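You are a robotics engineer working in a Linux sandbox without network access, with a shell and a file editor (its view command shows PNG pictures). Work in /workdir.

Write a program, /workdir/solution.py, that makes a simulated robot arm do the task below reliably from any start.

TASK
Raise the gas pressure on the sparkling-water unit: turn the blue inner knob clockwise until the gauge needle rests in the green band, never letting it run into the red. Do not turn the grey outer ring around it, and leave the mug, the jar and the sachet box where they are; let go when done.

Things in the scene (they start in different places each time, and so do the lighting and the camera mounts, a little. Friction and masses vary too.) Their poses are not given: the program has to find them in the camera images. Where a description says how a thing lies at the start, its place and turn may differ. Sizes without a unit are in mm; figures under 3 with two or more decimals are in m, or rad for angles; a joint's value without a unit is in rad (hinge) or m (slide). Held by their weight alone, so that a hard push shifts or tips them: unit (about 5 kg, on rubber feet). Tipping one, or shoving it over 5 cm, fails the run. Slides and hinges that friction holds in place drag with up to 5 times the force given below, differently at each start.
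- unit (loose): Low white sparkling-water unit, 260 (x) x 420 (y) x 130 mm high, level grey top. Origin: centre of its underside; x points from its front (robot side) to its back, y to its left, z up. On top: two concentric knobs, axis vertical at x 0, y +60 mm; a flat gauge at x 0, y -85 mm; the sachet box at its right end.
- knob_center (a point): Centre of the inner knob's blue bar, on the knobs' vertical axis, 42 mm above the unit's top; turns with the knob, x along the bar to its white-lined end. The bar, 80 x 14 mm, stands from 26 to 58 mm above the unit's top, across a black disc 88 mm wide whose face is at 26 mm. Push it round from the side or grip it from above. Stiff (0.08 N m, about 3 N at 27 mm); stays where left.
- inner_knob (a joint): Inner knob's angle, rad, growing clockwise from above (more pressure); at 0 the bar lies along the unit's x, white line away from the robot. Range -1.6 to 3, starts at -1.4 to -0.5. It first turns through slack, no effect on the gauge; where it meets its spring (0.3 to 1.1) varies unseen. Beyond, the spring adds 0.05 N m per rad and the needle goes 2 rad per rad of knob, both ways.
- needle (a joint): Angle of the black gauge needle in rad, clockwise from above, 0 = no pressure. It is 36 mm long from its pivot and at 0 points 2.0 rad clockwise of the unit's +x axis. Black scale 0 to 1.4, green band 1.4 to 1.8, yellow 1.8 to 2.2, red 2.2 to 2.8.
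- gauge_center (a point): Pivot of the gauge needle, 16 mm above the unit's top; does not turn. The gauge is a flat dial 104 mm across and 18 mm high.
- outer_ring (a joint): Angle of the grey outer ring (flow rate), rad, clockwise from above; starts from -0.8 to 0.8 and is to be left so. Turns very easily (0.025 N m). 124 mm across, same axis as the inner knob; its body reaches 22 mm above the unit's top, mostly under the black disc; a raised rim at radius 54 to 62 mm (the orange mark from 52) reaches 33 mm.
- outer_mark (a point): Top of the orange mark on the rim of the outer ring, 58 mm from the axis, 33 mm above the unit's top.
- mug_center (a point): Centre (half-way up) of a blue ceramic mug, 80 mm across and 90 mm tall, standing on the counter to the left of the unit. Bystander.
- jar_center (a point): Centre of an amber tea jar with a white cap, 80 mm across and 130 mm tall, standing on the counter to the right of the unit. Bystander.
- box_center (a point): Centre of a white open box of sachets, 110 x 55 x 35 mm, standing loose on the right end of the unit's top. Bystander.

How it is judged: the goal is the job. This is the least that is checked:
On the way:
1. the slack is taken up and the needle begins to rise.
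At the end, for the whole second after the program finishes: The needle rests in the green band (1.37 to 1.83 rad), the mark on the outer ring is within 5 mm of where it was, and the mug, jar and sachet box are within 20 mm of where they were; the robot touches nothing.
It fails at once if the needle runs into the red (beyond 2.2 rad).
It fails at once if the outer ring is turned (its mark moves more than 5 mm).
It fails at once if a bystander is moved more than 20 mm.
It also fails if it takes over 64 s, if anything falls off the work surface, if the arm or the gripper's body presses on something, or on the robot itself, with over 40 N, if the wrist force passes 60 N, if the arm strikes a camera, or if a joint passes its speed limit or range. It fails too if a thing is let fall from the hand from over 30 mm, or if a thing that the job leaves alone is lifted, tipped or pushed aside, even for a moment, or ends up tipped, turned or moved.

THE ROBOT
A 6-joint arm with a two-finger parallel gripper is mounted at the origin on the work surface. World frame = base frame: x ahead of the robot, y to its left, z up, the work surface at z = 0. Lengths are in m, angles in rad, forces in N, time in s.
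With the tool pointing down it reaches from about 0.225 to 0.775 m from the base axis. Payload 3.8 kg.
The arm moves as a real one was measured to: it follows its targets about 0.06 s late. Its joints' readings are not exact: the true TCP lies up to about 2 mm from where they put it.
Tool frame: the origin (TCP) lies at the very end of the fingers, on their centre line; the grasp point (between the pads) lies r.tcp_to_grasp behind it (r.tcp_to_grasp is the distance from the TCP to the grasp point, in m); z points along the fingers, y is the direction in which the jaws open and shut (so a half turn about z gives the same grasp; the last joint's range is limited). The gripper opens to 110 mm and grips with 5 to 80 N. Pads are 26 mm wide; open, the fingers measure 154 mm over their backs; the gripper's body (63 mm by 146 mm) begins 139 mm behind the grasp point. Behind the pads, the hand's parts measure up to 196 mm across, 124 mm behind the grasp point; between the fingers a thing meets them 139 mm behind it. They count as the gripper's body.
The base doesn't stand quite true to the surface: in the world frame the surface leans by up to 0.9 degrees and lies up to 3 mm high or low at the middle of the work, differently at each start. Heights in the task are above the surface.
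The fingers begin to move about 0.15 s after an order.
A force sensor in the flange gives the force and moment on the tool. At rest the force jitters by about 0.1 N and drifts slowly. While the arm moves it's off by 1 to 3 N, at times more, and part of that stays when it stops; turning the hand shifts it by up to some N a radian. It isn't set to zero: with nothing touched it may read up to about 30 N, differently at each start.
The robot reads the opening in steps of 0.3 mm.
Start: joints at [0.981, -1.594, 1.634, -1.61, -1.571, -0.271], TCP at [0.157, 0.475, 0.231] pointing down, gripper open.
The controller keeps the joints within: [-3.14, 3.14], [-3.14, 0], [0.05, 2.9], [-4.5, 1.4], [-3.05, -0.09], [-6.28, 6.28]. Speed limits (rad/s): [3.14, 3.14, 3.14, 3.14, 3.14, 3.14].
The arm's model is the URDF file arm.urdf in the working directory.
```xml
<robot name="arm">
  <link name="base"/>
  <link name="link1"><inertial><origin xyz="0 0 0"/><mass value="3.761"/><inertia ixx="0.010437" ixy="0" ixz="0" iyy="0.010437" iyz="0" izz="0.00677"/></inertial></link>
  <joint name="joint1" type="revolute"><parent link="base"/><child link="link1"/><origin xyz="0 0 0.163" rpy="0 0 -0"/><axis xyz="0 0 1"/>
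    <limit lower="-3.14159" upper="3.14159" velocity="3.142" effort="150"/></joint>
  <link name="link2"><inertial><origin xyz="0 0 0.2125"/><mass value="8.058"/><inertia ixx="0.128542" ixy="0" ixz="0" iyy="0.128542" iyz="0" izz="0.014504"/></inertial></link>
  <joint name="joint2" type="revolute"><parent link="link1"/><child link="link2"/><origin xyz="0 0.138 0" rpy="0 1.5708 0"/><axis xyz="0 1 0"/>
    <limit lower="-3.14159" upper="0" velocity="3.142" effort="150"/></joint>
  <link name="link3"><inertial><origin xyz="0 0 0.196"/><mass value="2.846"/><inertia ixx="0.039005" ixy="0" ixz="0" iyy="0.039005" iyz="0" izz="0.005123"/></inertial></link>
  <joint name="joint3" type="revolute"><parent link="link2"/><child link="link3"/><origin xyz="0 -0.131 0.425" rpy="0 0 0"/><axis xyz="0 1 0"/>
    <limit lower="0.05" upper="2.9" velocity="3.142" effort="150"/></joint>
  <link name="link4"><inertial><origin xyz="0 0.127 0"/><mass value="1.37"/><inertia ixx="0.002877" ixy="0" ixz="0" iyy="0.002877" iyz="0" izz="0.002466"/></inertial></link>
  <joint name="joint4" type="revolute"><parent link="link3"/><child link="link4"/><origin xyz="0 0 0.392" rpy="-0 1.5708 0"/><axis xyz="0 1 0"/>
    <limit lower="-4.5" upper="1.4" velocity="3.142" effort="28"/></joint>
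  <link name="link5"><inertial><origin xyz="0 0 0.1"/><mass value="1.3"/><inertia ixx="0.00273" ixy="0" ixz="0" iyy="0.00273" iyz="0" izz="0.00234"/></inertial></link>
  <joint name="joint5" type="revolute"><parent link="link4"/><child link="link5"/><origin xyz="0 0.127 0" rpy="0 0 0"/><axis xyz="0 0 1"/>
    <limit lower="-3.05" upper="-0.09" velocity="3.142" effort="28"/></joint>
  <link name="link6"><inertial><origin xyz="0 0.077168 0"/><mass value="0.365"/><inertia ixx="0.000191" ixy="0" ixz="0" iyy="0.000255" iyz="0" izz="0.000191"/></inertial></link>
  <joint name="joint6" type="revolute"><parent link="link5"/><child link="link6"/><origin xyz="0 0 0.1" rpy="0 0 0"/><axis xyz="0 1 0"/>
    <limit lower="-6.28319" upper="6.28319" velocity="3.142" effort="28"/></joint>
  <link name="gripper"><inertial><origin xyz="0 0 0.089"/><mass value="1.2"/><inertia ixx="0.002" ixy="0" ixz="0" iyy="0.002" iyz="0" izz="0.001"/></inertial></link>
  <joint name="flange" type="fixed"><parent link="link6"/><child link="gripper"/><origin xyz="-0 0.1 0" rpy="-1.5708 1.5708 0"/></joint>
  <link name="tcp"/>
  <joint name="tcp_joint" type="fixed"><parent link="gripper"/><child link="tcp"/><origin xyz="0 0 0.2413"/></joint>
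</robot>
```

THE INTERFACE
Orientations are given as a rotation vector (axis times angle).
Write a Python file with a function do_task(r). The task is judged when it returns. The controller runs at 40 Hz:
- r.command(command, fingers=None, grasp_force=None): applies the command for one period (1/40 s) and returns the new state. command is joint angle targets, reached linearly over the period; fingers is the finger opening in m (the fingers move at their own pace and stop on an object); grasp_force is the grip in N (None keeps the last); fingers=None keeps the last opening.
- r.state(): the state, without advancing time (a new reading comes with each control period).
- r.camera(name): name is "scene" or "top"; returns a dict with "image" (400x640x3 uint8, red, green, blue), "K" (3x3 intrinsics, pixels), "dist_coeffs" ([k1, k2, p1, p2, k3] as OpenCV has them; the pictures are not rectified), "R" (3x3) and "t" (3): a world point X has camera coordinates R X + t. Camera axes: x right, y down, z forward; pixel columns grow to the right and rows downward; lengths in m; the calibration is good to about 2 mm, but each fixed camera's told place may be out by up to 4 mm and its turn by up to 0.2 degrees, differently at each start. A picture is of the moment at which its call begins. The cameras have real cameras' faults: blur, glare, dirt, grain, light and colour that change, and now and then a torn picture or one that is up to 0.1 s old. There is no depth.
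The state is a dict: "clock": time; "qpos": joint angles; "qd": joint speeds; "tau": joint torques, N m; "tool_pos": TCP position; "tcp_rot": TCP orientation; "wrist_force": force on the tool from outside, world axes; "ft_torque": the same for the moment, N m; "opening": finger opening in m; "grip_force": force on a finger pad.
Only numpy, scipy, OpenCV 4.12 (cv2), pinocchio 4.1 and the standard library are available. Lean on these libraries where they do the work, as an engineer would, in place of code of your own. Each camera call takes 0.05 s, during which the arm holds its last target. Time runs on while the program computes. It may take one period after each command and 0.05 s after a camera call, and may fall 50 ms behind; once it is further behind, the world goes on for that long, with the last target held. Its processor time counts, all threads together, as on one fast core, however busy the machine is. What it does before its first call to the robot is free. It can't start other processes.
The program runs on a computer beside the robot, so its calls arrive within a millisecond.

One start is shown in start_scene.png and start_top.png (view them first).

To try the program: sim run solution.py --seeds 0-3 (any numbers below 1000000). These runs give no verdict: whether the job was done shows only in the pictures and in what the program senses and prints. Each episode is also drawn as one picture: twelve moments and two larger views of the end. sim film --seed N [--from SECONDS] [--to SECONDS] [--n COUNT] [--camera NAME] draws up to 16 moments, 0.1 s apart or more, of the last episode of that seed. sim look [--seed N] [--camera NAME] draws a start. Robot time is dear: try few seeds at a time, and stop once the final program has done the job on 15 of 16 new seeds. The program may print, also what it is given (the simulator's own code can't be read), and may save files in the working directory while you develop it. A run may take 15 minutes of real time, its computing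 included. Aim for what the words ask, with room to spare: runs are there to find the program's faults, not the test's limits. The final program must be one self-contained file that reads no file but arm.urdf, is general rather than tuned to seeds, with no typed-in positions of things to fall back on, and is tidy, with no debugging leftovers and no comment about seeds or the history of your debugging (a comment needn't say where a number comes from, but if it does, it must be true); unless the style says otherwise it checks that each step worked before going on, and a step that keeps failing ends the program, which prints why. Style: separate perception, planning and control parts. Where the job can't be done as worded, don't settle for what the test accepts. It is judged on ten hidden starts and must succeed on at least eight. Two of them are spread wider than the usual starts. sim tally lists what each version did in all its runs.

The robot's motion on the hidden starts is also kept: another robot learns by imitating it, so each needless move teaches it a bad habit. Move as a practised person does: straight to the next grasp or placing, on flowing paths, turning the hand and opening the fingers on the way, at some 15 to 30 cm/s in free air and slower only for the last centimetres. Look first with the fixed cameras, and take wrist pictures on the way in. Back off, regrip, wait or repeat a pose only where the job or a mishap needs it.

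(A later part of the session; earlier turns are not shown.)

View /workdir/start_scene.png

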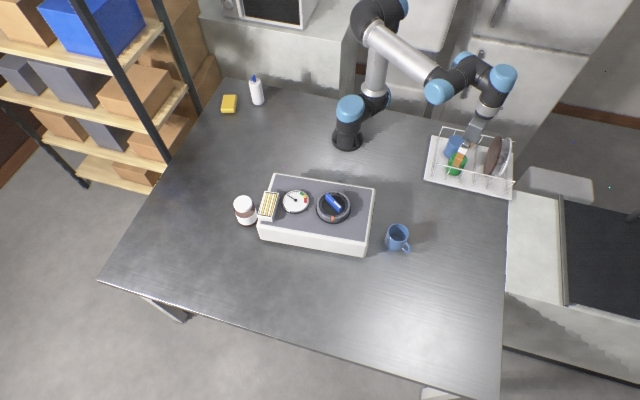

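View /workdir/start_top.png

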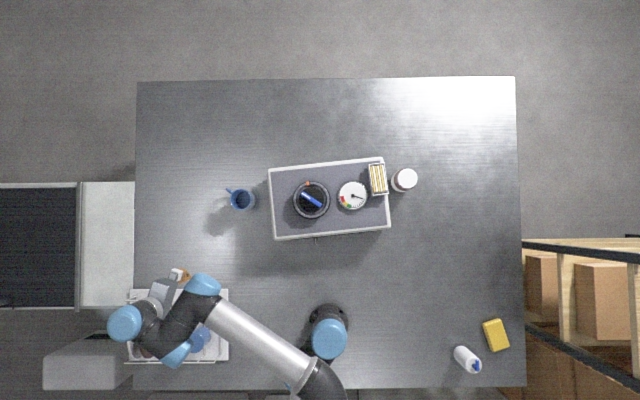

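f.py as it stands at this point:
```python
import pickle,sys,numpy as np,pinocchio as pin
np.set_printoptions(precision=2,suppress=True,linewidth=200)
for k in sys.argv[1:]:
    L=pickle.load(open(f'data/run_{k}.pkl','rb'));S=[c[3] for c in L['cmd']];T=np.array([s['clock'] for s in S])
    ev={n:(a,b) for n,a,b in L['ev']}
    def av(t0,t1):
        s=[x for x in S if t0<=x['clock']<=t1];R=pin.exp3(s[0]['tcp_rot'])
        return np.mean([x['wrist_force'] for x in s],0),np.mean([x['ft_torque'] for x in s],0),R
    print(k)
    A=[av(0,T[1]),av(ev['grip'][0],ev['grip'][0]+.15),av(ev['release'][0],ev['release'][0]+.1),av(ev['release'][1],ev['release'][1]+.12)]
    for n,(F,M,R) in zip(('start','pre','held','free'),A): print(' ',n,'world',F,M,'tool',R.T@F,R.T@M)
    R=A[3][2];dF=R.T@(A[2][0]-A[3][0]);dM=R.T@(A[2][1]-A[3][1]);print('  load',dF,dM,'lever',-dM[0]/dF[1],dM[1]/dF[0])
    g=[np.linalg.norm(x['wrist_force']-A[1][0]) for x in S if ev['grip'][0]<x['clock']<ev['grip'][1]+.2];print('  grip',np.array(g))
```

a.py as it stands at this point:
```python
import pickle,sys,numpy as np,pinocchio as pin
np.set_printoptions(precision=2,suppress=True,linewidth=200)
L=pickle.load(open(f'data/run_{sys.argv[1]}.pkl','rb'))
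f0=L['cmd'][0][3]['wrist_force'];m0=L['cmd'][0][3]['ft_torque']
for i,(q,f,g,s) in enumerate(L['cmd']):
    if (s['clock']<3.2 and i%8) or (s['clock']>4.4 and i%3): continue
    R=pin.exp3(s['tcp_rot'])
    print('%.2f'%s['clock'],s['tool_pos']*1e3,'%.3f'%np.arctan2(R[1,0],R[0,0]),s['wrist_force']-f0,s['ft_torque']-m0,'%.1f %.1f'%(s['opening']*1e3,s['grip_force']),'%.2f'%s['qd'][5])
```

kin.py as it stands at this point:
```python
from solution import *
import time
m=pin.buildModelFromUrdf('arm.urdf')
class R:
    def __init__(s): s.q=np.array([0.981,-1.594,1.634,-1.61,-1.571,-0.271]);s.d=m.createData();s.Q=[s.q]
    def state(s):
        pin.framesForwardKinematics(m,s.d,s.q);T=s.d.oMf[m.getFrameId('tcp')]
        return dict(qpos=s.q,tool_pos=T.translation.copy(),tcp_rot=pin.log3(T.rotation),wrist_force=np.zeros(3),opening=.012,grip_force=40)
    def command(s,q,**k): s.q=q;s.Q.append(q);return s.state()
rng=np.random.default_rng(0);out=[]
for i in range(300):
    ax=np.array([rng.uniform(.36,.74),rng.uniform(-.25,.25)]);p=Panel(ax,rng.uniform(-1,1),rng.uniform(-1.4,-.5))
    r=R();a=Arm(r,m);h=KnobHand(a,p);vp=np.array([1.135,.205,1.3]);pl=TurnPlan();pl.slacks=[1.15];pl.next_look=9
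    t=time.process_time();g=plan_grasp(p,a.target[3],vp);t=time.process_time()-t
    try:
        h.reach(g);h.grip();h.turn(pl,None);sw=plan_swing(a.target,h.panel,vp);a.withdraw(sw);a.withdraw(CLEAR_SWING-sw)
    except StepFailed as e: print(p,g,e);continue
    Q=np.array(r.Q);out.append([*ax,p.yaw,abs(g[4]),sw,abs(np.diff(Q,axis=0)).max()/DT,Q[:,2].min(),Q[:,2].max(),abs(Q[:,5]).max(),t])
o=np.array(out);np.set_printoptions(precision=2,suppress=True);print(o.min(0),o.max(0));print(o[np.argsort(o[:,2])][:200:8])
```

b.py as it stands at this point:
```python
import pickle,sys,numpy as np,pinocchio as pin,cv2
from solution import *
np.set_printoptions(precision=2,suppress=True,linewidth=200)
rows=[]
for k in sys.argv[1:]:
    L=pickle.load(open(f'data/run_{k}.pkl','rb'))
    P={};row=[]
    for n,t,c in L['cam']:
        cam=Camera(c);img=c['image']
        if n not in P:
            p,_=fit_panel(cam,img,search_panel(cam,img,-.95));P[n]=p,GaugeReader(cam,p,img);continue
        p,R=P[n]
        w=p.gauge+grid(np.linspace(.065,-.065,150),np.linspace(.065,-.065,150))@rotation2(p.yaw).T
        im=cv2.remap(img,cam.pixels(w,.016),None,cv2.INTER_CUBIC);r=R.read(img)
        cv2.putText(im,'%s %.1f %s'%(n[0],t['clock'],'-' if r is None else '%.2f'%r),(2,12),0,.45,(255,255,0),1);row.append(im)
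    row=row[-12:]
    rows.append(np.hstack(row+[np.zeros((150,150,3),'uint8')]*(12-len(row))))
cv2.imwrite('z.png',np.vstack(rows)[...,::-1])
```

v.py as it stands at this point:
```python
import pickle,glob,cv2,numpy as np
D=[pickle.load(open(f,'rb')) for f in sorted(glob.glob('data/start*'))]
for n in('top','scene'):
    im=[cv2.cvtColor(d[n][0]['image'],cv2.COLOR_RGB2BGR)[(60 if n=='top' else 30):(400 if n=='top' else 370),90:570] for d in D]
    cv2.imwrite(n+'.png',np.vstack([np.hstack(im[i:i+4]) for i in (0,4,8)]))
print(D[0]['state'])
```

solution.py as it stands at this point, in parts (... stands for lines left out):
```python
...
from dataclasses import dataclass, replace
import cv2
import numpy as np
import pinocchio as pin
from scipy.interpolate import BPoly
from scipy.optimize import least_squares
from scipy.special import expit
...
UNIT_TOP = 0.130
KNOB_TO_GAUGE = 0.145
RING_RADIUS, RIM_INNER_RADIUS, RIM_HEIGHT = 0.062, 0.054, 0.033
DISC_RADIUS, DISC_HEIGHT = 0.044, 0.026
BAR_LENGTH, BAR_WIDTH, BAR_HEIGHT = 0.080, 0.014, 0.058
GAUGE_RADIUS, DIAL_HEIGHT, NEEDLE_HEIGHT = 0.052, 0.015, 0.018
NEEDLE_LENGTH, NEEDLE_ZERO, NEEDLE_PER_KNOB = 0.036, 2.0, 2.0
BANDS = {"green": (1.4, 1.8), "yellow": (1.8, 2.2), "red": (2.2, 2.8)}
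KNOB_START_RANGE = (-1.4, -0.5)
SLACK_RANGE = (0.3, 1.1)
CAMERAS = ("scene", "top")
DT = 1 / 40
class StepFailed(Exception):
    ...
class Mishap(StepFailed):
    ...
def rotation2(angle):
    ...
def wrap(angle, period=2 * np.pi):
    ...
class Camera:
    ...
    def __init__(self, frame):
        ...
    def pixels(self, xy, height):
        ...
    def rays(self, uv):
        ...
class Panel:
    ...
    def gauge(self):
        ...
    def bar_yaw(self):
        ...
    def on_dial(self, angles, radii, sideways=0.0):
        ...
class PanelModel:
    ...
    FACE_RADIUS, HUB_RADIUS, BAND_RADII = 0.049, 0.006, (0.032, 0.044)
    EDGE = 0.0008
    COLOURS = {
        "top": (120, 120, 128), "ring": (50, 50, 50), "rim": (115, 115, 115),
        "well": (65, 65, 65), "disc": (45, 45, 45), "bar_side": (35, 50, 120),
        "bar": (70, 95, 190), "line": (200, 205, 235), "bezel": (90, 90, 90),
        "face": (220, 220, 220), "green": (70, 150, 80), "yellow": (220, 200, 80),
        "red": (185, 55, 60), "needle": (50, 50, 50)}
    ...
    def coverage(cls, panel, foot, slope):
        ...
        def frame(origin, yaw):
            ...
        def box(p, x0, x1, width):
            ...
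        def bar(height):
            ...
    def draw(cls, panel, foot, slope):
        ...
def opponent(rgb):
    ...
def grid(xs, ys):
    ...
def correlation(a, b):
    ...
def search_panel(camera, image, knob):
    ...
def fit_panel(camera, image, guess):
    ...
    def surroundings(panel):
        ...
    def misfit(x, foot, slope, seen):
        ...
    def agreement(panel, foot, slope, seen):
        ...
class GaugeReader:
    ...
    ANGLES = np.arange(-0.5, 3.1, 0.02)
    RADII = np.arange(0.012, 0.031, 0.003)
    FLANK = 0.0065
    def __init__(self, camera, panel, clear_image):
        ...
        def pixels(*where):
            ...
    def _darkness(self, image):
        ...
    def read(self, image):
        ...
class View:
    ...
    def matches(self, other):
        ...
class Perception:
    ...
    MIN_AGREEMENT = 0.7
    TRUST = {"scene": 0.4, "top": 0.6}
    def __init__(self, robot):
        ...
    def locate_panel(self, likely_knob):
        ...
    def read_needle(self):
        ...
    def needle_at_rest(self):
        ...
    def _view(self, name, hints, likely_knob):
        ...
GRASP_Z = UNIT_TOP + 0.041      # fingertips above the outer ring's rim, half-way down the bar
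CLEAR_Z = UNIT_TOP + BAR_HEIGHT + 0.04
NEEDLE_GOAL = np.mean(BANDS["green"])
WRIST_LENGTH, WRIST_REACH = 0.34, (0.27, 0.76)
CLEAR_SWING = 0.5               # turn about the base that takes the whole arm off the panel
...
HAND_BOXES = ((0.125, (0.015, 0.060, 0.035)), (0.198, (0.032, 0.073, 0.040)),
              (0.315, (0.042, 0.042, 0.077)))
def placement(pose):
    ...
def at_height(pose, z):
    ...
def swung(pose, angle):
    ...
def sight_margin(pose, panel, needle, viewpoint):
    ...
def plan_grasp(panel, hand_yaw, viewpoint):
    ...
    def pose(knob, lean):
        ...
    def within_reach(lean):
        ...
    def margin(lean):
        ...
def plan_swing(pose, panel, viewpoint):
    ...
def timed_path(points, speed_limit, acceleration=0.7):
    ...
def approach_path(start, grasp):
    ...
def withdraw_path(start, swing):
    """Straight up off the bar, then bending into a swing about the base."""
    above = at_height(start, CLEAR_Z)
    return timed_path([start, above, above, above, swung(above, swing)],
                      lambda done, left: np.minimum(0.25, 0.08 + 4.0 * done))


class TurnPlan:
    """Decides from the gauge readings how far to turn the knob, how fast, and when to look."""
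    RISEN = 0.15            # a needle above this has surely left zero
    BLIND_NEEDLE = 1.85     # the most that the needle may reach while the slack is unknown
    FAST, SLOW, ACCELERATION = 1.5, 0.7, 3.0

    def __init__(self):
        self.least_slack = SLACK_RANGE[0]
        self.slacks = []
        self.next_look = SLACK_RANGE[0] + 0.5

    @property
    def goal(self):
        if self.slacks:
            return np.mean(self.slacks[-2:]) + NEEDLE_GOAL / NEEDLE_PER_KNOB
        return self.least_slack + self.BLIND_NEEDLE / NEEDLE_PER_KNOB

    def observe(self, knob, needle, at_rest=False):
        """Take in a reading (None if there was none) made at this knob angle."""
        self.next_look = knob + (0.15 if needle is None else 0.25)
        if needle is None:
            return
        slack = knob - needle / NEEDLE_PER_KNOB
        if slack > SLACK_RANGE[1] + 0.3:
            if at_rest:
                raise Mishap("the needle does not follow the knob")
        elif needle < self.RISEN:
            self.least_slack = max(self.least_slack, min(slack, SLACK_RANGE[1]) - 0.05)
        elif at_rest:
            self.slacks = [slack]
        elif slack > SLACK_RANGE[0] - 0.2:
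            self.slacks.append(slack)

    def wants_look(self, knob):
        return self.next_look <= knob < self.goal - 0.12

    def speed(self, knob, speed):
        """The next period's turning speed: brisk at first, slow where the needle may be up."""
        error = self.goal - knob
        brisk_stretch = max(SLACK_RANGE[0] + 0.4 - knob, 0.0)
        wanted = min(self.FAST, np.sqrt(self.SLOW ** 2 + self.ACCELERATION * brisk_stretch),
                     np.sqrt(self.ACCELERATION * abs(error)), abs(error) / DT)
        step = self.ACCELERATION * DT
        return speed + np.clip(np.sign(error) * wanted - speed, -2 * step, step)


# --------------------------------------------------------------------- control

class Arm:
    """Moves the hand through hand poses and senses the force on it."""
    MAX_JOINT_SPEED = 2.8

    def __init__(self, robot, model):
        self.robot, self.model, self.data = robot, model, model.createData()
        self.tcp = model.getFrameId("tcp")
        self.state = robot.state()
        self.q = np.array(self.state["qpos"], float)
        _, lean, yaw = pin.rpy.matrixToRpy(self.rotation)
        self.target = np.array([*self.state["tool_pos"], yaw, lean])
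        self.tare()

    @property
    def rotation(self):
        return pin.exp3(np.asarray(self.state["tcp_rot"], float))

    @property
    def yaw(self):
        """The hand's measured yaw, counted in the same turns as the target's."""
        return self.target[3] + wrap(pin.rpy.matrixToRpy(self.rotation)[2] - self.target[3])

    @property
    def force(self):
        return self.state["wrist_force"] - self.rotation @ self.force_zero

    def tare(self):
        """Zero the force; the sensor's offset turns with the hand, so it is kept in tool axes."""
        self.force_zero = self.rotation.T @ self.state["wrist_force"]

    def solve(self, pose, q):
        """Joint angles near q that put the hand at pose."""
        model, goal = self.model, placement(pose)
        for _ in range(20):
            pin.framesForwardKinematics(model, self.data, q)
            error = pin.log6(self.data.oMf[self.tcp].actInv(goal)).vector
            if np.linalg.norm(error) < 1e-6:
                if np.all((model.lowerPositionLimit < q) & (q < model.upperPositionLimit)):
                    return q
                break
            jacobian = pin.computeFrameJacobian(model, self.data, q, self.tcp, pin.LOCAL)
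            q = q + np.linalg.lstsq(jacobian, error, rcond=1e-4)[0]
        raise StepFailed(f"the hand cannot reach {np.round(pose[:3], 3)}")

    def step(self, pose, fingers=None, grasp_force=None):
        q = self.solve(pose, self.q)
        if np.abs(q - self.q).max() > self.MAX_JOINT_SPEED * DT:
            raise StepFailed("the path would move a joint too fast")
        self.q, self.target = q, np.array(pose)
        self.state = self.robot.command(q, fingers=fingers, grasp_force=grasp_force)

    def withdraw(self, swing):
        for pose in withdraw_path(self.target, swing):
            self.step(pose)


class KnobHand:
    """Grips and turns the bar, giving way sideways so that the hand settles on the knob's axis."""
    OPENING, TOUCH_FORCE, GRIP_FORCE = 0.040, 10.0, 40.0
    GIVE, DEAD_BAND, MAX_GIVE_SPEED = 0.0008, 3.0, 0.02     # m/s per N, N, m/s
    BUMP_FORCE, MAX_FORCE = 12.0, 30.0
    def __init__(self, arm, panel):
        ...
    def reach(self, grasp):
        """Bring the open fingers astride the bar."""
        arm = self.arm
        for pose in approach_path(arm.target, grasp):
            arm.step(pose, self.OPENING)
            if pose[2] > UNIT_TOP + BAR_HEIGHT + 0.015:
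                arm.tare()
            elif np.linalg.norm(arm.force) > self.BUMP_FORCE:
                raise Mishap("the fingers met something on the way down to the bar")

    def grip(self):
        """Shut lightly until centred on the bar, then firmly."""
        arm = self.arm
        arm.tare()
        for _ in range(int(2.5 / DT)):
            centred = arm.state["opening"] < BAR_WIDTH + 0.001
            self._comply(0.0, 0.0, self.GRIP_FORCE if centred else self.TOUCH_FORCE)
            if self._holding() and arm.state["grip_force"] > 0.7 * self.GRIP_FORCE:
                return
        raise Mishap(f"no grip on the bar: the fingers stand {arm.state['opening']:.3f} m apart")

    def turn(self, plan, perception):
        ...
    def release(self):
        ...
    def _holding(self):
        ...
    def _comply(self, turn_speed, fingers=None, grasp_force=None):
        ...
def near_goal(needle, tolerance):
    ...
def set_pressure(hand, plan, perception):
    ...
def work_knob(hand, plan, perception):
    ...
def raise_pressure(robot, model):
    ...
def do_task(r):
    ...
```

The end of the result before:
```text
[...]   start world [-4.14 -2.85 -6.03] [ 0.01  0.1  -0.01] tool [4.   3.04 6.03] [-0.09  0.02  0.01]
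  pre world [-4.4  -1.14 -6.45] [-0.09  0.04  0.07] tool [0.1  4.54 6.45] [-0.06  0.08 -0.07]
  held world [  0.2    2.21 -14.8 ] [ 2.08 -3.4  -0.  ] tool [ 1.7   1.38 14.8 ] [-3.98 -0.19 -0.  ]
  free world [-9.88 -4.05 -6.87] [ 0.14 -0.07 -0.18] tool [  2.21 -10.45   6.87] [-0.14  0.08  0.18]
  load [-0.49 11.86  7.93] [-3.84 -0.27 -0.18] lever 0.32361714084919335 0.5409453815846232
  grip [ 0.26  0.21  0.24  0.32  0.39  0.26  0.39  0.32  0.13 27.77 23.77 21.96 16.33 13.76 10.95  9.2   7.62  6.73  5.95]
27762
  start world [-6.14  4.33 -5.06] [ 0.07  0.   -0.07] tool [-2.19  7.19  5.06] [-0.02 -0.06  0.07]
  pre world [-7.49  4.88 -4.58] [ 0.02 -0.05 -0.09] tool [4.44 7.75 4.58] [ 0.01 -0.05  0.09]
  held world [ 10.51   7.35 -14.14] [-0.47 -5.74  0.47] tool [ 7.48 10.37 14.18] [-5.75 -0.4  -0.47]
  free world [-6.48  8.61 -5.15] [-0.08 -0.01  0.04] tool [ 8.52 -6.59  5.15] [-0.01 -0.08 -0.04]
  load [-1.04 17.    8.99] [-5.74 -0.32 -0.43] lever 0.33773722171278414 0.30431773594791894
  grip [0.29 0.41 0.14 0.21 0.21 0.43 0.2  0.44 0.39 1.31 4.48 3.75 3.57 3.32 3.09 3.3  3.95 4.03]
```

```bash
cd /workdir; python - <<'E'
s=open('solution.py').read()
a=s.index("    @property\n    def force(self):");b=s.index("    def solve(")
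s=s[:a]+'''    @property
    def force(self):
        """The force on the fingertips since the last tare.

        Its level part is taken from the moment, which drifts far less as the hand turns.
        """
        moment = self.state["ft_torque"] - self.moment_zero
        sideways = np.cross(moment, self.rotation[:, 2]) / self.SENSOR_LEVER
        return np.array([*sideways[:2], self.state["wrist_force"][2] - self.force_zero[2]])

    def tare(self):
        self.force_zero = np.array(self.state["wrist_force"], float)
        self.moment_zero = np.array(self.state["ft_torque"], float)

'''+s[b:]
s=s.replace("    MAX_JOINT_SPEED = 2.8\n","    MAX_JOINT_SPEED = 2.8\n    SENSOR_LEVER = 0.335    # measured moment per sideways force on the bar\n")
s=s.replace("OPENING, TOUCH_FORCE, GRIP_FORCE = 0.040, 10.0, 40.0","OPENING, CLOSING_SPEED, TOUCH_FORCE, GRIP_FORCE = 0.040, 0.05, 7.0, 40.0")
s=s.replace("0.0008, 3.0, 0.02 ","0.0010, 2.5, 0.02 ")
s=s.replace('''        for _ in range(int(2.5 / DT)):
            centred = arm.state["opening"] < BAR_WIDTH + 0.001
            self._comply(0.0, 0.0, self.GRIP_FORCE if centred else self.TOUCH_FORCE)
''','''        for elapsed in np.arange(DT, 3.0, DT):
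            if arm.state["opening"] < BAR_WIDTH + 0.0005:
                self._comply(0.0, 0.0, self.GRIP_FORCE)
            else:
                opening = max(self.OPENING - self.CLOSING_SPEED * elapsed, 0.0)
                self._comply(0.0, opening, self.TOUCH_FORCE)
''').replace("Shut lightly until","Shut slowly and lightly until")
open('solution.py','w').write(s)
E
sed -i 's/wrist_force=np.zeros(3)/wrist_force=np.zeros(3),ft_torque=np.zeros(3)/' kin.py
cat solution.py wrap.py > dev.py; sim run dev.py --seeds 6,9,8 | sed 's/np.float64//g'; python f.py 6604 21408 17397; python a.py 21408 | tail -90 | head -70
```

```text
seed 6: ran (9.92 s, 0.25 s of it while the program computed)
  peaks (forces smoothed over 0.04 s; joint_speed as a share of its limit): {'wrist_N': 17.18, 'joint_speed': 0.52}
  printed:
    locate_panel 0.00-0.35  Panel(axis=array([ 0.62695607, -0.10268788]), yaw=(-0.4788821636649579), knob=(-1.3576522191312894))
    reach 0.35-3.92 [ 0.627 -0.103  0.171 -2.263  0.2  ] 
    grip 3.92-4.70  
    observe 6.70-6.70 [0.808 0.744] 
    observe 7.12-7.12 [1.07  1.246] 
    turn 4.70-7.47  
    observe 7.58-7.58 [1.231 1.555] 
    release 7.58-7.80  
    withdraw 7.80-8.53 [0.05] 
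    Done: the needle rests at 1.57 rad.
    log 6604
seed 9: ran (9.69 s, 0.27 s of it while the program computed)
  peaks (forces smoothed over 0.04 s; joint_speed as a share of its limit): {'wrist_N': 17.98, 'joint_speed': 0.48}
  printed:
    locate_panel 0.00-0.37  Panel(axis=array([0.51347806, 0.03926649]), yaw=(0.697700860662411), knob=(-1.1047932892552947))
    reach 0.37-3.32 [ 0.513  0.039  0.171 -1.339  0.   ] 
    grip 3.32-4.12  
    observe 5.94-5.94 [0.804 0.021] 
    observe 6.37-6.37 [1.066 0.397] 
    observe 6.79-6.79 [1.329 0.918] 
    turn 4.12-7.39  
    observe 7.49-7.49 [1.66  1.593] 
    release 7.49-7.72  
    withdraw 7.72-8.29 [0.] 
    Done: the needle rests at 1.59 rad.
    log 21408
seed 8: ran (9.53 s, 0.23 s of it while the program computed)
  peaks (forces smoothed over 0.04 s; joint_speed as a share of its limit): {'wrist_N': 18.13, 'joint_speed': 0.48}
  printed:
    locate_panel 0.00-0.33  Panel(axis=array([0.65168275, 0.07157121]), yaw=(-0.06019299154985174), knob=(-1.16981446968204))
    reach 0.33-3.53 [ 0.652  0.072  0.171 -2.032  0.   ] 
    grip 3.53-4.33  
    observe 6.21-6.21 [0.808 0.415] 
    observe 6.63-6.63 [1.07  0.919] 
    turn 4.33-7.23  
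    observe 7.33-7.33 [1.398 1.552] 
    release 7.33-7.56  
    withdraw 7.56-8.13 [0.] 
    Done: the needle rests at 1.56 rad.
    log 17397
seed 6 drawn, picture: /workdir/pics/film_20_6.png
seed 8 drawn, picture: /workdir/pics/film_20_8.png
seed 9 drawn, picture: /workdir/pics/film_20_9.png
3 run
6604
  start world [-4.12 11.01  0.91] [ 0.4   0.17 -0.09] tool [-9.17  7.36 -0.91] [-0.29 -0.32  0.09]
  pre world [-2.51 10.25  1.76] [-0.08  0.42  0.07] tool [-6.52  8.47 -0.47] [-0.28  0.33 -0.01]
  held world [-5.26  1.39  2.6 ] [ 0.45 -0.44  0.21] tool [ 0.07 -5.41 -2.67] [-0.4   0.5  -0.13]
  free world [-7.31  1.09  1.87] [ 0.49  0.06 -0.2 ] tool [-0.37 -7.39 -1.83] [0.16 0.47 0.17]
  load [ 0.43  1.98 -0.84] [-0.56  0.03 -0.3 ] lever 0.28540513638677484 0.07071787623973881
  grip [ 0.53  0.43  0.17  0.41  0.21  0.68  0.25  0.28  0.3   0.46  0.43  0.71  0.3   0.46  0.4   0.45  0.38  0.53  0.63  0.39  0.24  0.5   0.42  4.84  8.71 11.52 14.78 15.2  15.17 17.66 15.32 11.13  8.53
  6.52  4.71  4.43  3.77  3.55]
21408
  start world [-4.33 -2.58 -6.1 ] [ 0.01  0.1  -0.01] tool [3.81 3.31 6.1 ] [-0.09  0.03  0.01]
  pre world [-4.29 -1.31 -6.39] [-0.09  0.04  0.06] tool [0.29 4.48 6.39] [-0.06  0.08 -0.06]
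  held world [-10.65  -6.82  -8.2 ] [-0.94  0.25  0.01] tool [  0.39 -12.64   8.22] [ 0.73 -0.64 -0.01]
  free world [-9.97 -3.65 -6.5 ] [ 0.15 -0.08 -0.18] tool [  2.62 -10.29   6.5 ] [-0.15  0.08  0.18]
  load [-2.23 -2.35  1.71] [ 0.88 -0.71 -0.19] lever 0.3742984153737033 0.3194605934754995
  grip [ 0.19  0.35  0.33  0.28  0.36  0.23  0.2   0.51  0.32  0.26  0.33  0.31  0.22  0.32  0.22  0.27  0.25  0.44  0.28  0.56  0.36  0.33  1.14  5.88  9.25 12.23 14.71 14.62 14.67 14.53 20.31 13.29  9.63
  7.18  5.13  4.09  3.36  2.93  2.75]
17397
  start world [-0.46  0.5   6.48] [ 0.1  -0.06  0.01] tool [-0.33  0.6  -6.48] [ 0.02 -0.11 -0.01]
  pre world [-0.78  0.93  6.49] [ 0.06 -0.1   0.02] tool [-0.49  1.12 -6.49] [ 0.06 -0.09 -0.02]
  held world [ 7.33 13.89  3.31] [ 0.62 -0.85  0.27] tool [13.03  8.76 -3.3 ] [-0.91  0.52 -0.27]
  free world [ 4.42 11.69  6.33] [-0.11  0.07 -0.04] tool [11.16  5.63 -6.33] [ 0.08 -0.1   0.04]
  load [1.87 3.13 3.02] [-0.99  0.62 -0.31] lever 0.31681157504258 0.33090581139252934
  grip [ 0.27  0.55  0.14  0.34  0.43  0.42  0.46  0.47  0.36  0.37  0.49  0.63  0.63  0.46  0.34  0.41  0.53  0.44  0.46  0.29  0.13  4.57  7.97 10.7  13.4  14.89 15.11 14.95 14.72 14.21 14.4  22.43 13.36
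 10.86  8.26  6.22  5.42  4.66  4.25  4.86]
3.39 [513.35  39.28 170.88] -1.339 [ 0.36  0.92 -0.63] [-0.09 -0.04  0.06] 40.0 0.0 0.00
3.42 [513.38  39.29 170.87] -1.339 [ 0.05  1.21 -0.37] [-0.1  -0.04  0.07] 40.0 0.0 0.00
3.44 [513.42  39.29 170.89] -1.339 [ 0.14  0.92 -0.29] [-0.08 -0.05  0.07] 40.0 0.0 -0.00
3.47 [513.46  39.27 170.94] -1.339 [-0.1   0.9  -0.66] [-0.1  -0.05  0.06] 40.0 0.0 0.00
3.49 [513.46  39.28 170.96] -1.339 [ 0.22  1.07 -0.49] [-0.09 -0.04  0.06] 39.4 0.0 -0.00
3.52 [513.48  39.26 170.99] -1.339 [ 0.03  0.75 -0.21] [-0.1  -0.04  0.06] 38.8 0.0 -0.00
3.54 [513.48  39.27 170.99] -1.339 [ 0.11  0.91 -0.33] [-0.09 -0.03  0.06] 37.6 0.0 0.00
3.57 [513.48  39.27 170.99] -1.339 [ 0.24  0.97 -0.45] [-0.09 -0.04  0.06] 36.7 0.0 0.00
3.59 [513.49  39.27 171.  ] -1.339 [ 0.39  1.03 -0.59] [-0.1  -0.05  0.06] 35.5 0.0 -0.00
3.62 [513.49  39.26 171.  ] -1.339 [ 0.17  0.91 -0.36] [-0.09 -0.03  0.06] 34.3 0.0 0.01
3.64 [513.48  39.27 170.99] -1.339 [ 0.23  1.04 -0.47] [-0.09 -0.04  0.07] 33.2 0.0 0.00
3.67 [513.48  39.27 171.  ] -1.339 [ 0.16  0.94 -0.33] [-0.09 -0.04  0.06] 31.7 0.0 -0.00
3.69 [513.47  39.27 171.01] -1.339 [ 0.26  1.05 -0.52] [-0.09 -0.05  0.06] 30.5 0.0 -0.00
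3.72 [513.48  39.26 171.  ] -1.339 [ 0.18  1.12 -0.38] [-0.09 -0.05  0.07] 29.3 0.0 0.00
3.74 [513.48  39.26 171.  ] -1.339 [ 0.22  1.18 -0.44] [-0.09 -0.04  0.07] 28.1 0.0 -0.00
3.77 [513.49  39.26 170.99] -1.339 [ 0.21  0.98 -0.2 ] [-0.09 -0.05  0.06] 26.9 0.0 -0.00
3.79 [513.48  39.27 170.99] -1.339 [ 0.24  1.09 -0.39] [-0.09 -0.04  0.07] 25.5 0.0 -0.00
3.82 [513.47  39.27 170.99] -1.339 [ 0.52  1.1  -0.28] [-0.1  -0.05  0.06] 24.3 0.0 -0.00
3.84 [513.48  39.27 171.01] -1.339 [ 0.31  1.1  -0.35] [-0.09 -0.04  0.06] 23.1 0.0 -0.00
3.87 [513.48  39.26 170.99] -1.339 [ 0.24  1.01 -0.33] [-0.1  -0.04  0.07] 21.9 0.0 -0.00
3.89 [513.47  39.26 171.  ] -1.339 [-0.99  0.76 -0.32] [-0.2   0.43  0.06] 20.4 0.8 -0.00
3.92 [513.26  39.22 170.94] -1.339 [-5.38 -0.24  1.2 ] [-0.49  1.85  0.08] 19.2 2.9 0.00
3.94 [512.94  39.15 170.82] -1.339 [-8.44 -0.55  2.65] [-0.68  2.9   0.08] 18.1 4.5 -0.00
3.97 [512.6   39.07 170.73] -1.339 [-11.18  -0.99   3.77] [-0.86  3.88  0.08] 16.9 6.0 0.00
3.99 [512.25  38.97 170.67] -1.339 [-13.46  -0.98   4.82] [-1.04  4.68  0.09] 15.7 7.1 -0.00
4.02 [511.95  38.91 170.63] -1.339 [-13.24  -0.59   5.22] [-1.01  4.57  0.08] 15.1 7.0 -0.01
4.04 [511.69  38.86 170.64] -1.339 [-13.37  -0.85   4.97] [-1.03  4.55  0.09] 14.5 7.0 -0.01
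4.07 [511.43  38.79 170.66] -1.339 [-13.22  -0.65   5.03] [-1.03  4.55  0.09] 14.2 7.0 -0.01
4.09 [510.92  38.68 170.6 ] -1.339 [-17.95  -1.83   8.31] [-1.3   6.28  0.21] 12.1 27.1 -0.01
4.12 [510.63  38.62 170.64] -1.339 [-12.27  -0.84   3.96] [-1.08  4.31  0.21] 11.8 40.0 -0.01
4.14 [510.52  38.6  170.67] -1.339 [-9.21 -0.79  1.23] [-0.99  3.36  0.21] 11.8 40.0 -0.00
4.17 [510.41  38.58 170.68] -1.340 [-6.88 -0.67 -0.08] [-0.89  2.5   0.23] 11.8 40.0 0.04
4.19 [510.35  38.55 170.7 ] -1.342 [-4.92  0.11 -1.35] [-0.79  1.86  0.24] 11.8 40.0 0.10
4.22 [510.3   38.53 170.7 ] -1.346 [-3.77 -0.09 -1.45] [-0.7   1.44  0.23] 11.8 40.0 0.18
4.24 [510.27  38.52 170.7 ] -1.351 [-2.81 -0.31 -1.67] [-0.62  1.16  0.22] 11.8 40.0 0.25
4.27 [510.26  38.52 170.7 ] -1.358 [-2.07 -0.23 -2.15] [-0.58  1.01  0.22] 11.8 40.0 0.32
4.29 [510.24  38.52 170.69] -1.367 [-2.36  0.66 -1.84] [-0.52  0.89  0.25] 11.8 40.0 0.39
4.32 [510.23  38.51 170.69] -1.378 [-1.86  0.17 -2.03] [-0.5   0.83  0.24] 11.8 40.0 0.47
4.34 [510.25  38.5  170.7 ] -1.391 [-1.64  0.46 -2.2 ] [-0.48  0.77  0.24] 11.8 40.0 0.55
4.37 [510.26  38.5  170.71] -1.406 [-1.68  0.76 -2.53] [-0.47  0.74  0.23] 11.8 40.0 0.62
4.39 [510.25  38.51 170.7 ] -1.422 [-1.78  0.03 -2.21] [-0.47  0.71  0.23] 11.8 40.0 0.70
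4.44 [510.26  38.51 170.69] -1.461 [-0.82  0.18 -2.87] [-0.47  0.65  0.23] 11.8 40.0 0.85
4.52 [510.3   38.52 170.7 ] -1.533 [-0.99 -0.08 -2.35] [-0.45  0.54  0.23] 11.8 40.0 1.07
4.59 [510.33  38.53 170.7 ] -1.623 [-0.67 -0.43 -2.5 ] [-0.45  0.4   0.22] 11.8 40.0 1.30
4.67 [510.37  38.51 170.71] -1.728 [-0.2  -1.09 -3.48] [-0.47  0.24  0.19] 11.8 40.0 1.47
4.74 [510.42  38.5  170.7 ] -1.840 [ 0.58 -1.99 -3.59] [-0.48  0.07  0.19] 11.8 40.0 1.49
4.82 [510.45  38.49 170.71] -1.952 [ 1.12 -1.91 -3.92] [-0.53 -0.07  0.17] 11.8 40.0 1.49
4.89 [510.5   38.46 170.71] -2.065 [ 1.19 -1.42 -3.52] [-0.56 -0.23  0.16] 11.8 40.0 1.49
4.97 [510.53  38.44 170.71] -2.177 [ 1.46 -3.16 -4.26] [-0.62 -0.36  0.13] 11.8 40.0 1.49
5.04 [510.57  38.41 170.71] -2.290 [ 1.52 -3.75 -5.24] [-0.68 -0.49  0.14] 11.8 39.9 1.50
5.12 [510.6   38.37 170.71] -2.402 [ 1.01 -3.36 -4.62] [-0.74 -0.57  0.12] 11.8 40.0 1.49
5.19 [510.63  38.35 170.73] -2.515 [ 0.89 -4.43 -4.9 ] [-0.8  -0.67  0.09] 11.8 40.0 1.49
5.27 [510.66  38.31 170.74] -2.626 [ 1.06 -5.27 -5.01] [-0.84 -0.71  0.08] 11.8 40.0 1.44
5.34 [510.69  38.26 170.74] -2.730 [ 1.42 -5.26 -5.19] [-0.86 -0.68  0.07] 11.8 40.0 1.33
5.42 [510.71  38.21 170.75] -2.826 [ 1.05 -4.84 -4.37] [-0.88 -0.65  0.05] 11.8 40.0 1.22
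5.49 [510.73  38.17 170.74] -2.913 [-0.8  -5.36 -4.87] [-0.88 -0.6   0.03] 11.8 40.0 1.10
5.57 [510.74  38.13 170.75] -2.992 [-0.25 -5.25 -3.99] [-0.92 -0.6   0.03] 11.8 40.0 0.99
5.64 [510.75  38.1  170.75] -3.062 [-0.54 -5.43 -4.42] [-0.91 -0.57  0.02] 11.8 40.0 0.87
5.72 [510.76  38.07 170.76] -3.123 [-0.49 -6.22 -4.43] [-0.9  -0.49  0.01] 11.8 40.0 0.76
5.79 [510.76  38.05 170.77] 3.106 [-1.02 -5.65 -4.44] [-0.91 -0.48 -0.  ] 11.8 40.0 0.70
5.87 [510.77  38.02 170.77] 3.053 [-1.55 -5.3  -4.22] [-0.92 -0.45  0.02] 11.8 40.0 0.70
5.99 [510.77  37.99 170.77] 2.993 [-1.75 -4.98 -3.85] [-0.93 -0.41  0.01] 11.8 40.0 0.44
6.07 [510.77  37.96 170.77] 2.948 [-1.84 -5.89 -4.15] [-0.95 -0.38 -0.  ] 11.8 40.0 0.68
6.14 [510.77  37.93 170.78] 2.896 [-2.16 -5.51 -3.94] [-0.97 -0.35  0.  ] 11.8 40.0 0.70
6.22 [510.77  37.92 170.78] 2.843 [-2.34 -5.28 -4.1 ] [-0.95 -0.29  0.01] 11.8 40.0 0.70
6.29 [510.76  37.9  170.77] 2.791 [-3.43 -5.5  -3.6 ] [-0.97 -0.28 -0.01] 11.8 40.0 0.70
6.42 [510.76  37.88 170.78] 2.731 [-3.53 -5.64 -3.6 ] [-1.   -0.24  0.01] 11.8 40.0 0.44
6.49 [510.75  37.85 170.77] 2.685 [-2.62 -5.   -2.89] [-0.98 -0.17  0.01] 11.8 40.0 0.68
6.57 [510.75  37.82 170.78] 2.633 [-4.15 -4.63 -3.44] [-1.   -0.15  0.01] 11.8 40.1 0.70
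6.64 [510.73  37.8  170.78] 2.581 [-4.16 -4.92 -2.97] [-1.01 -0.12  0.02] 11.8 40.1 0.70
```

```bash
cd /workdir; python - <<'E'
s=open('solution.py').read()
s=s.replace("0.040, 0.05, 7.0, 40.0","0.040, 0.05, 5.0, 40.0").replace("0.0010, 2.5, 0.02 ","0.0012, 2.5, 0.02 ")
s=s.replace('''        for elapsed in np.arange(DT, 3.0, DT):
            if arm.state["opening"] < BAR_WIDTH + 0.0005:
''','''        for elapsed in np.arange(DT, 3.0, DT):
            both_pads_touch = (arm.state["grip_force"] > 0.8 * self.TOUCH_FORCE
                               and np.linalg.norm(arm.force[:2]) < 1.5 * self.TOUCH_FORCE)
            centred = centred or (self._holding() and both_pads_touch)
            if centred:
''').replace('''        arm = self.arm
        arm.tare()
        for elapsed''','''        arm, centred = self.arm, False
        arm.tare()
        for elapsed''')
open('solution.py','w').write(s)
E
cat > fa.py <<'E'

_rn=Perception.read_needle
def _blk(self):
    n=_rn(self)
    return None if self.robot.state()['opening']<.02 else n
Perception.read_needle=_blk
E
cat > fb.py <<'E'

_lp=Perception.locate_panel;_n=[0]
def _bad(self,k):
    p=_lp(self,k);_n[0]+=1
    if _n[0]==1: p.axis=p.axis+rotation2(p.bar_yaw)@[0,.021]
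    return p
Perception.locate_panel=_bad
E
cat > fc.py <<'E'

_pg=plan_grasp
def plan_grasp(panel,y,v):
    g=_pg(panel,y,v);g[4]=-.4*np.sign(np.cos(g[3]-panel.bar_yaw));g[:2]+=rotation2(panel.bar_yaw)@[.006,.005];return g
E
for x in a:1 b:2 c:3; do cat solution.py f${x%:*}.py wrap.py > dev_${x%:*}.py; sim run dev_${x%:*}.py --seeds ${x#*:} | sed 's/np.float64//g'; done
cat > chk.py <<'E'
import pickle,sys
from solution import *
rows=[]
for k in sys.argv[1:]:
    L=pickle.load(open(f'data/run_{k}.pkl','rb'));C=[c for n,t,c in L['cam'] if n=='scene']
    cam=Camera(C[0]);a,b=C[0]['image'],C[-1]['image'];p,_=fit_panel(cam,a,search_panel(cam,a,-.95))
    w=p.axis+grid(np.arange(.2,-.16,-.001),np.arange(.3,-.42,-.001))@rotation2(p.yaw).T;m=cam.pixels(w,.033)
    A,B=[cv2.remap(i,m,None,cv2.INTER_CUBIC) for i in(a,b)]
    def mark(I):
        o=opponent(I)[...,1]*(abs(np.linalg.norm(w-p.axis,axis=2)-.057)<.012);o=np.maximum(o-.5*o.max(),0);return (w*o[...,None]).sum((0,1))/o.sum()
    g=[I.mean(2).astype('f')[60:330,330:560].copy() for I in(A,B)]
    g2=[I.mean(2).astype('f')[40:130,130:600].copy() for I in(A,B)]
    W=np.eye(2,3,dtype='f');cv2.findTransformECC(g2[0],g2[1],W,cv2.MOTION_TRANSLATION)
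    print(k,'mark moved mm %.1f'%(1e3*np.linalg.norm(mark(A)-mark(B))),'unit edge shift mm',W[:,2].round(1));rows.append(np.hstack([A,B]))
cv2.imwrite('y.png',np.vstack(rows[:4])[...,::-1])
E
python chk.py 25272 6397 18447 6604 21408 17397 27762 5016
```

View /workdir/y.png

```text
seed 1: ran (12.97 s, 0.22 s of it while the program computed)
  peaks (forces smoothed over 0.04 s; joint_speed as a share of its limit): {'wrist_N': 8.71, 'joint_speed': 0.47}
  printed:
    locate_panel 0.00-0.32  Panel(axis=array([0.61404585, 0.09929843]), yaw=(0.2046371452749785), knob=(-1.280137690790037))
    reach 0.32-3.37 [ 0.614  0.099  0.171 -1.657  0.   ] 
    grip 3.37-4.17  
    observe 6.12-6.12 [0.809] 
    observe 6.39-6.39 [0.967] 
    turn 4.17-6.87  
    observe 7.02-7.02 [1.215] 
    release 7.02-7.24  
    withdraw 7.24-7.82 [0.] 
    observe 7.92-7.92 [1.215 0.521] 
    reach 7.92-8.69 [ 0.618  0.092  0.171 -4.152  0.   ] 
    grip 8.69-9.47  
    observe 10.04-10.04 [1.472] 
    observe 10.32-10.32 [1.627] 
    turn 9.47-10.62  
    observe 10.77-10.77 [1.747] 
    release 10.77-10.99  
    withdraw 10.99-11.57 [0.] 
    Done: the needle rests at 1.60 rad.
    log 25272
seed 1 drawn, picture: /workdir/pics/film_21_1.png
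1 run
seed 2: ran (13.02 s, 0.44 s of it while the program computed)
  peaks (forces smoothed over 0.04 s; joint_speed as a share of its limit): {'wrist_N': 38.07, 'joint_speed': 0.47}
  printed:
    locate_panel 0.00-0.30  Panel(axis=array([0.50315669, 0.00696369]), yaw=(0.02293683107158233), knob=(-0.5218161263382227))
    release 3.15-3.15  
    Looking again: the fingers met something on the way down to the bar.
    withdraw 3.15-4.70 [0.5] 
    locate_panel 4.70-4.99  Panel(axis=array([ 0.5140637 , -0.01097235]), yaw=(0.022986187568190236), knob=(-0.5215490899326214))
    observe 5.09-5.09 [-0.522  0.037] 
    reach 5.09-7.02 [ 0.514 -0.011  0.171 -2.597  0.   ] 
    grip 7.02-7.79  
    observe 8.29-8.29 [-0.269  0.046] 
    observe 8.54-8.54 [0.018 0.049] 
    observe 8.77-8.77 [0.272 0.048] 
    observe 9.04-9.04 [0.537 0.052] 
    observe 9.42-9.42 [0.796 0.06 ] 
    observe 9.84-9.84 [1.059 0.585] 
    observe 10.27-10.27 [1.321 1.114] 
    turn 7.79-10.72  
    observe 10.82-10.82 [1.554 1.563] 
    release 10.82-11.04  
    withdraw 11.04-11.62 [0.] 
    Done: the needle rests at 1.57 rad.
    log 6397
seed 2 drawn, picture: /workdir/pics/film_22_2.png
1 run
seed 3: ran (9.02 s, 0.19 s of it while the program computed)
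  peaks (forces smoothed over 0.04 s; joint_speed as a share of its limit): {'wrist_N': 13.22, 'joint_speed': 0.62}
  printed:
    locate_panel 0.00-0.29  Panel(axis=array([0.46638405, 0.05834701]), yaw=(0.3094237515659203), knob=(-1.1493701566746062))
    reach 0.29-3.07 [ 0.462  0.065  0.171 -1.683  0.4  ] 
    grip 3.07-3.92  
    observe 5.77-5.77 [0.801 0.482] 
    observe 6.19-6.19 [1.063 1.021] 
    turn 3.92-6.72  
    observe 6.82-6.82 [1.347 1.6  ] 
    release 6.82-7.04  
    withdraw 7.04-7.62 [0.] 
    Done: the needle rests at 1.61 rad.
    log 18447
seed 3 drawn, picture: /workdir/pics/film_23_3.png
1 run
25272 mark moved mm 0.1 unit edge shift mm [ 0. -0.]
6397 mark moved mm 0.1 unit edge shift mm [ 0.  -0.1]
18447 mark moved mm 49.3 unit edge shift mm [-0.  -0.1]
6604 mark moved mm 0.3 unit edge shift mm [-0. -0.]
21408 mark moved mm 0.1 unit edge shift mm [-0.  -0.1]
17397 mark moved mm 0.1 unit edge shift mm [ 0. -0.]
27762 mark moved mm 0.2 unit edge shift mm [0.1 0.2]
5016 mark moved mm 4.5 unit edge shift mm [0.3 0.1]
```

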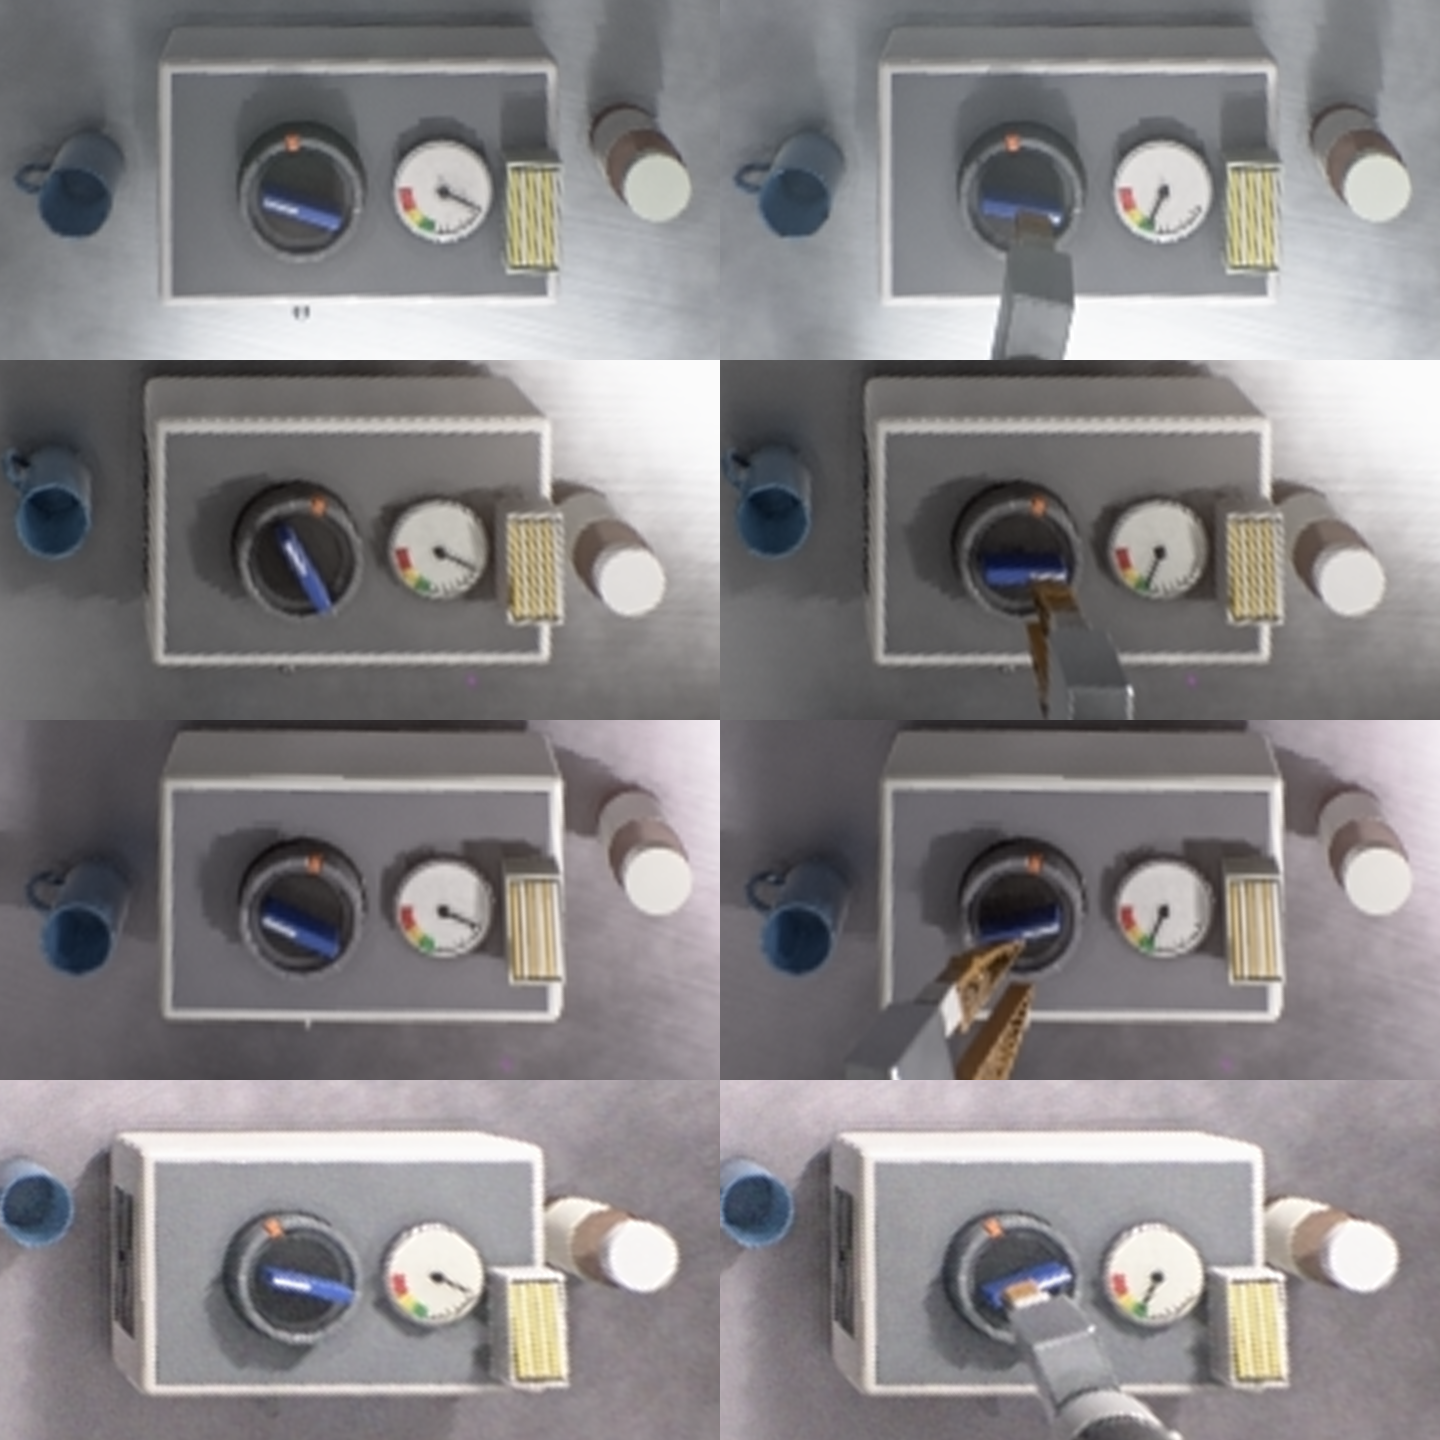

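```bash
cd /workdir; python - <<'E'
s=open('solution.py').read()
s=s.replace("0.040, 0.05, 5.0, 40.0","0.046, 0.06, 5.0, 40.0")
s=s.replace("        self.next_look = SLACK_RANGE[0] + 0.5\n","        self.next_look = self.FIRST_LOOK\n")
s=s.replace("        self.next_look = knob + (0.15 if needle is None else 0.25)","        self.next_look = max(knob + (0.15 if needle is None else 0.25), self.FIRST_LOOK)")
s=s.replace("    FAST, SLOW,","    FIRST_LOOK = SLACK_RANGE[0] + 0.5\n    FAST, SLOW,")
open('solution.py','w').write(s)
s=open('chk.py').read()
s=s.replace("def mark(I):","def mark(I,c=None):").replace("<.012);","<.012)*(1 if c is None else np.linalg.norm(w-c,axis=2)<.025);").replace("mark(B)","mark(B,mark(A))")
open('chk.py','w').write(s)
E
python chk.py 18447 5016
cat > st.py <<'E'
import pickle,glob
from solution import *
rng=np.random.default_rng(0)
class R:
    def __init__(s,d,f): s.d,s.f,s.n=d,f,0
    def camera(s,n):
        s.n+=1;c=dict(s.d[n][s.n%3]);c['image']=np.clip(s.f(c['image'].astype('f'),n,s.n),0,255).astype('uint8');return c
def tear(i,n,k):
    if k==1: i=i.copy();r=rng.integers(180,250);i[r:]=np.roll(i[r:],6,1)
    return i
F={'clean':lambda i,n,k:i,'blur':lambda i,n,k:cv2.GaussianBlur(i,(0,0),1.1),'noise':lambda i,n,k:i*.5+rng.normal(0,9,i.shape),
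'haze':lambda i,n,k:i*.35+150,'bright':lambda i,n,k:i*1.6,'tint':lambda i,n,k:i*[1.2,.95,.7],'tear':tear,'noscene':lambda i,n,k:i*(n=='top'),'notop':lambda i,n,k:i*(n!='top')}
D=[pickle.load(open(f,'rb')) for f in sorted(glob.glob('data/start*'))];ref={}
for name,f in F.items():
    o=[]
    for j,d in enumerate(D):
        P=Perception(R(d,f))
        try: p=P.locate_panel(-.95)
        except StepFailed: o.append('FAIL');continue
        q=ref.setdefault(j,p);n=P.needle_at_rest()
        o.append('%d:%.0f/%.2f/%s'%(len(P.readers),1e3*np.linalg.norm(p.axis-q.axis),abs(p.knob-q.knob),'None' if n is None else '%.2f'%n))
    print(name,*o)
E
OPENBLAS_NUM_THREADS=1 python st.py
```

```text
18447 mark moved mm 0.1 unit edge shift mm [-0.  -0.1]
5016 mark moved mm 0.3 unit edge shift mm [0.3 0.1]
clean 2:0/0.00/-0.01 2:0/0.00/0.05 2:0/0.00/0.04 2:0/0.00/-0.00 2:0/0.00/0.05 2:0/0.00/-0.01 2:0/0.00/0.02 2:0/0.00/-0.04 2:0/0.00/0.05 2:0/0.00/0.06 2:0/0.00/0.03 2:0/0.00/0.04
blur 2:0/0.01/-0.04 2:1/0.00/0.07 2:1/0.01/0.08 2:1/0.01/-0.02 2:1/0.01/0.08 2:1/0.01/-0.05 2:1/0.01/0.01 2:0/0.01/-0.13 1:3/0.01/0.09 2:0/0.00/0.12 2:2/0.01/0.02 2:0/0.01/0.16
noise 1:1/0.01/0.01 1:1/0.02/0.02 FAIL 1:1/0.00/0.00 1:4/0.02/0.05 FAIL 1:3/0.03/0.03 1:3/0.01/-0.04 FAIL FAIL FAIL 1:3/0.01/0.04
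haze 2:0/0.00/-0.01 2:0/0.00/0.04 2:0/0.00/0.04 2:0/0.00/-0.00 2:0/0.00/0.05 2:0/0.00/-0.01 2:0/0.00/0.02 2:0/0.00/-0.05 1:3/0.00/0.05 2:0/0.00/0.06 2:0/0.00/0.03 2:0/0.00/0.04
bright 2:0/0.01/-0.02 2:0/0.00/0.05 2:0/0.00/0.03 2:0/0.00/-0.00 2:0/0.00/0.02 2:0/0.00/-0.01 1:3/0.01/0.04 1:5/0.00/-0.04 1:3/0.00/0.04 2:0/0.00/0.06 2:0/0.00/0.03 2:0/0.01/0.08
tint 2:0/0.01/-0.00 2:0/0.00/0.05 2:0/0.00/0.05 2:0/0.01/0.01 2:0/0.01/0.05 2:0/0.00/-0.00 2:0/0.00/0.02 2:0/0.02/-0.04 1:3/0.01/0.05 2:0/0.01/0.07 2:1/0.03/0.04 2:0/0.01/0.05
tear 2:0/0.02/-0.03 2:0/0.00/0.05 2:0/0.00/0.04 2:0/0.00/-0.00 2:0/0.00/0.05 2:0/0.00/-0.01 2:0/0.00/0.02 2:8/0.00/-0.04 2:0/0.01/0.04 2:0/0.00/0.06 2:0/0.00/0.04 2:0/0.00/0.04
noscene 1:1/0.00/-0.00 1:2/0.00/0.02 1:2/0.00/0.01 1:1/0.00/-0.01 1:2/0.00/0.03 1:2/0.01/0.00 1:2/0.01/-0.01 1:3/0.00/-0.04 1:3/0.02/0.11 1:4/0.00/0.05 1:2/0.01/0.01 1:2/0.01/0.05
notop 1:1/0.00/-0.01 1:2/0.01/0.04 1:3/0.00/0.04 1:1/0.00/0.00 1:3/0.00/0.05 1:2/0.02/-0.00 1:3/0.02/0.02 1:5/0.00/-0.05 1:3/0.00/0.05 1:7/0.01/0.05 1:4/0.01/0.04 1:3/0.01/0.04
```

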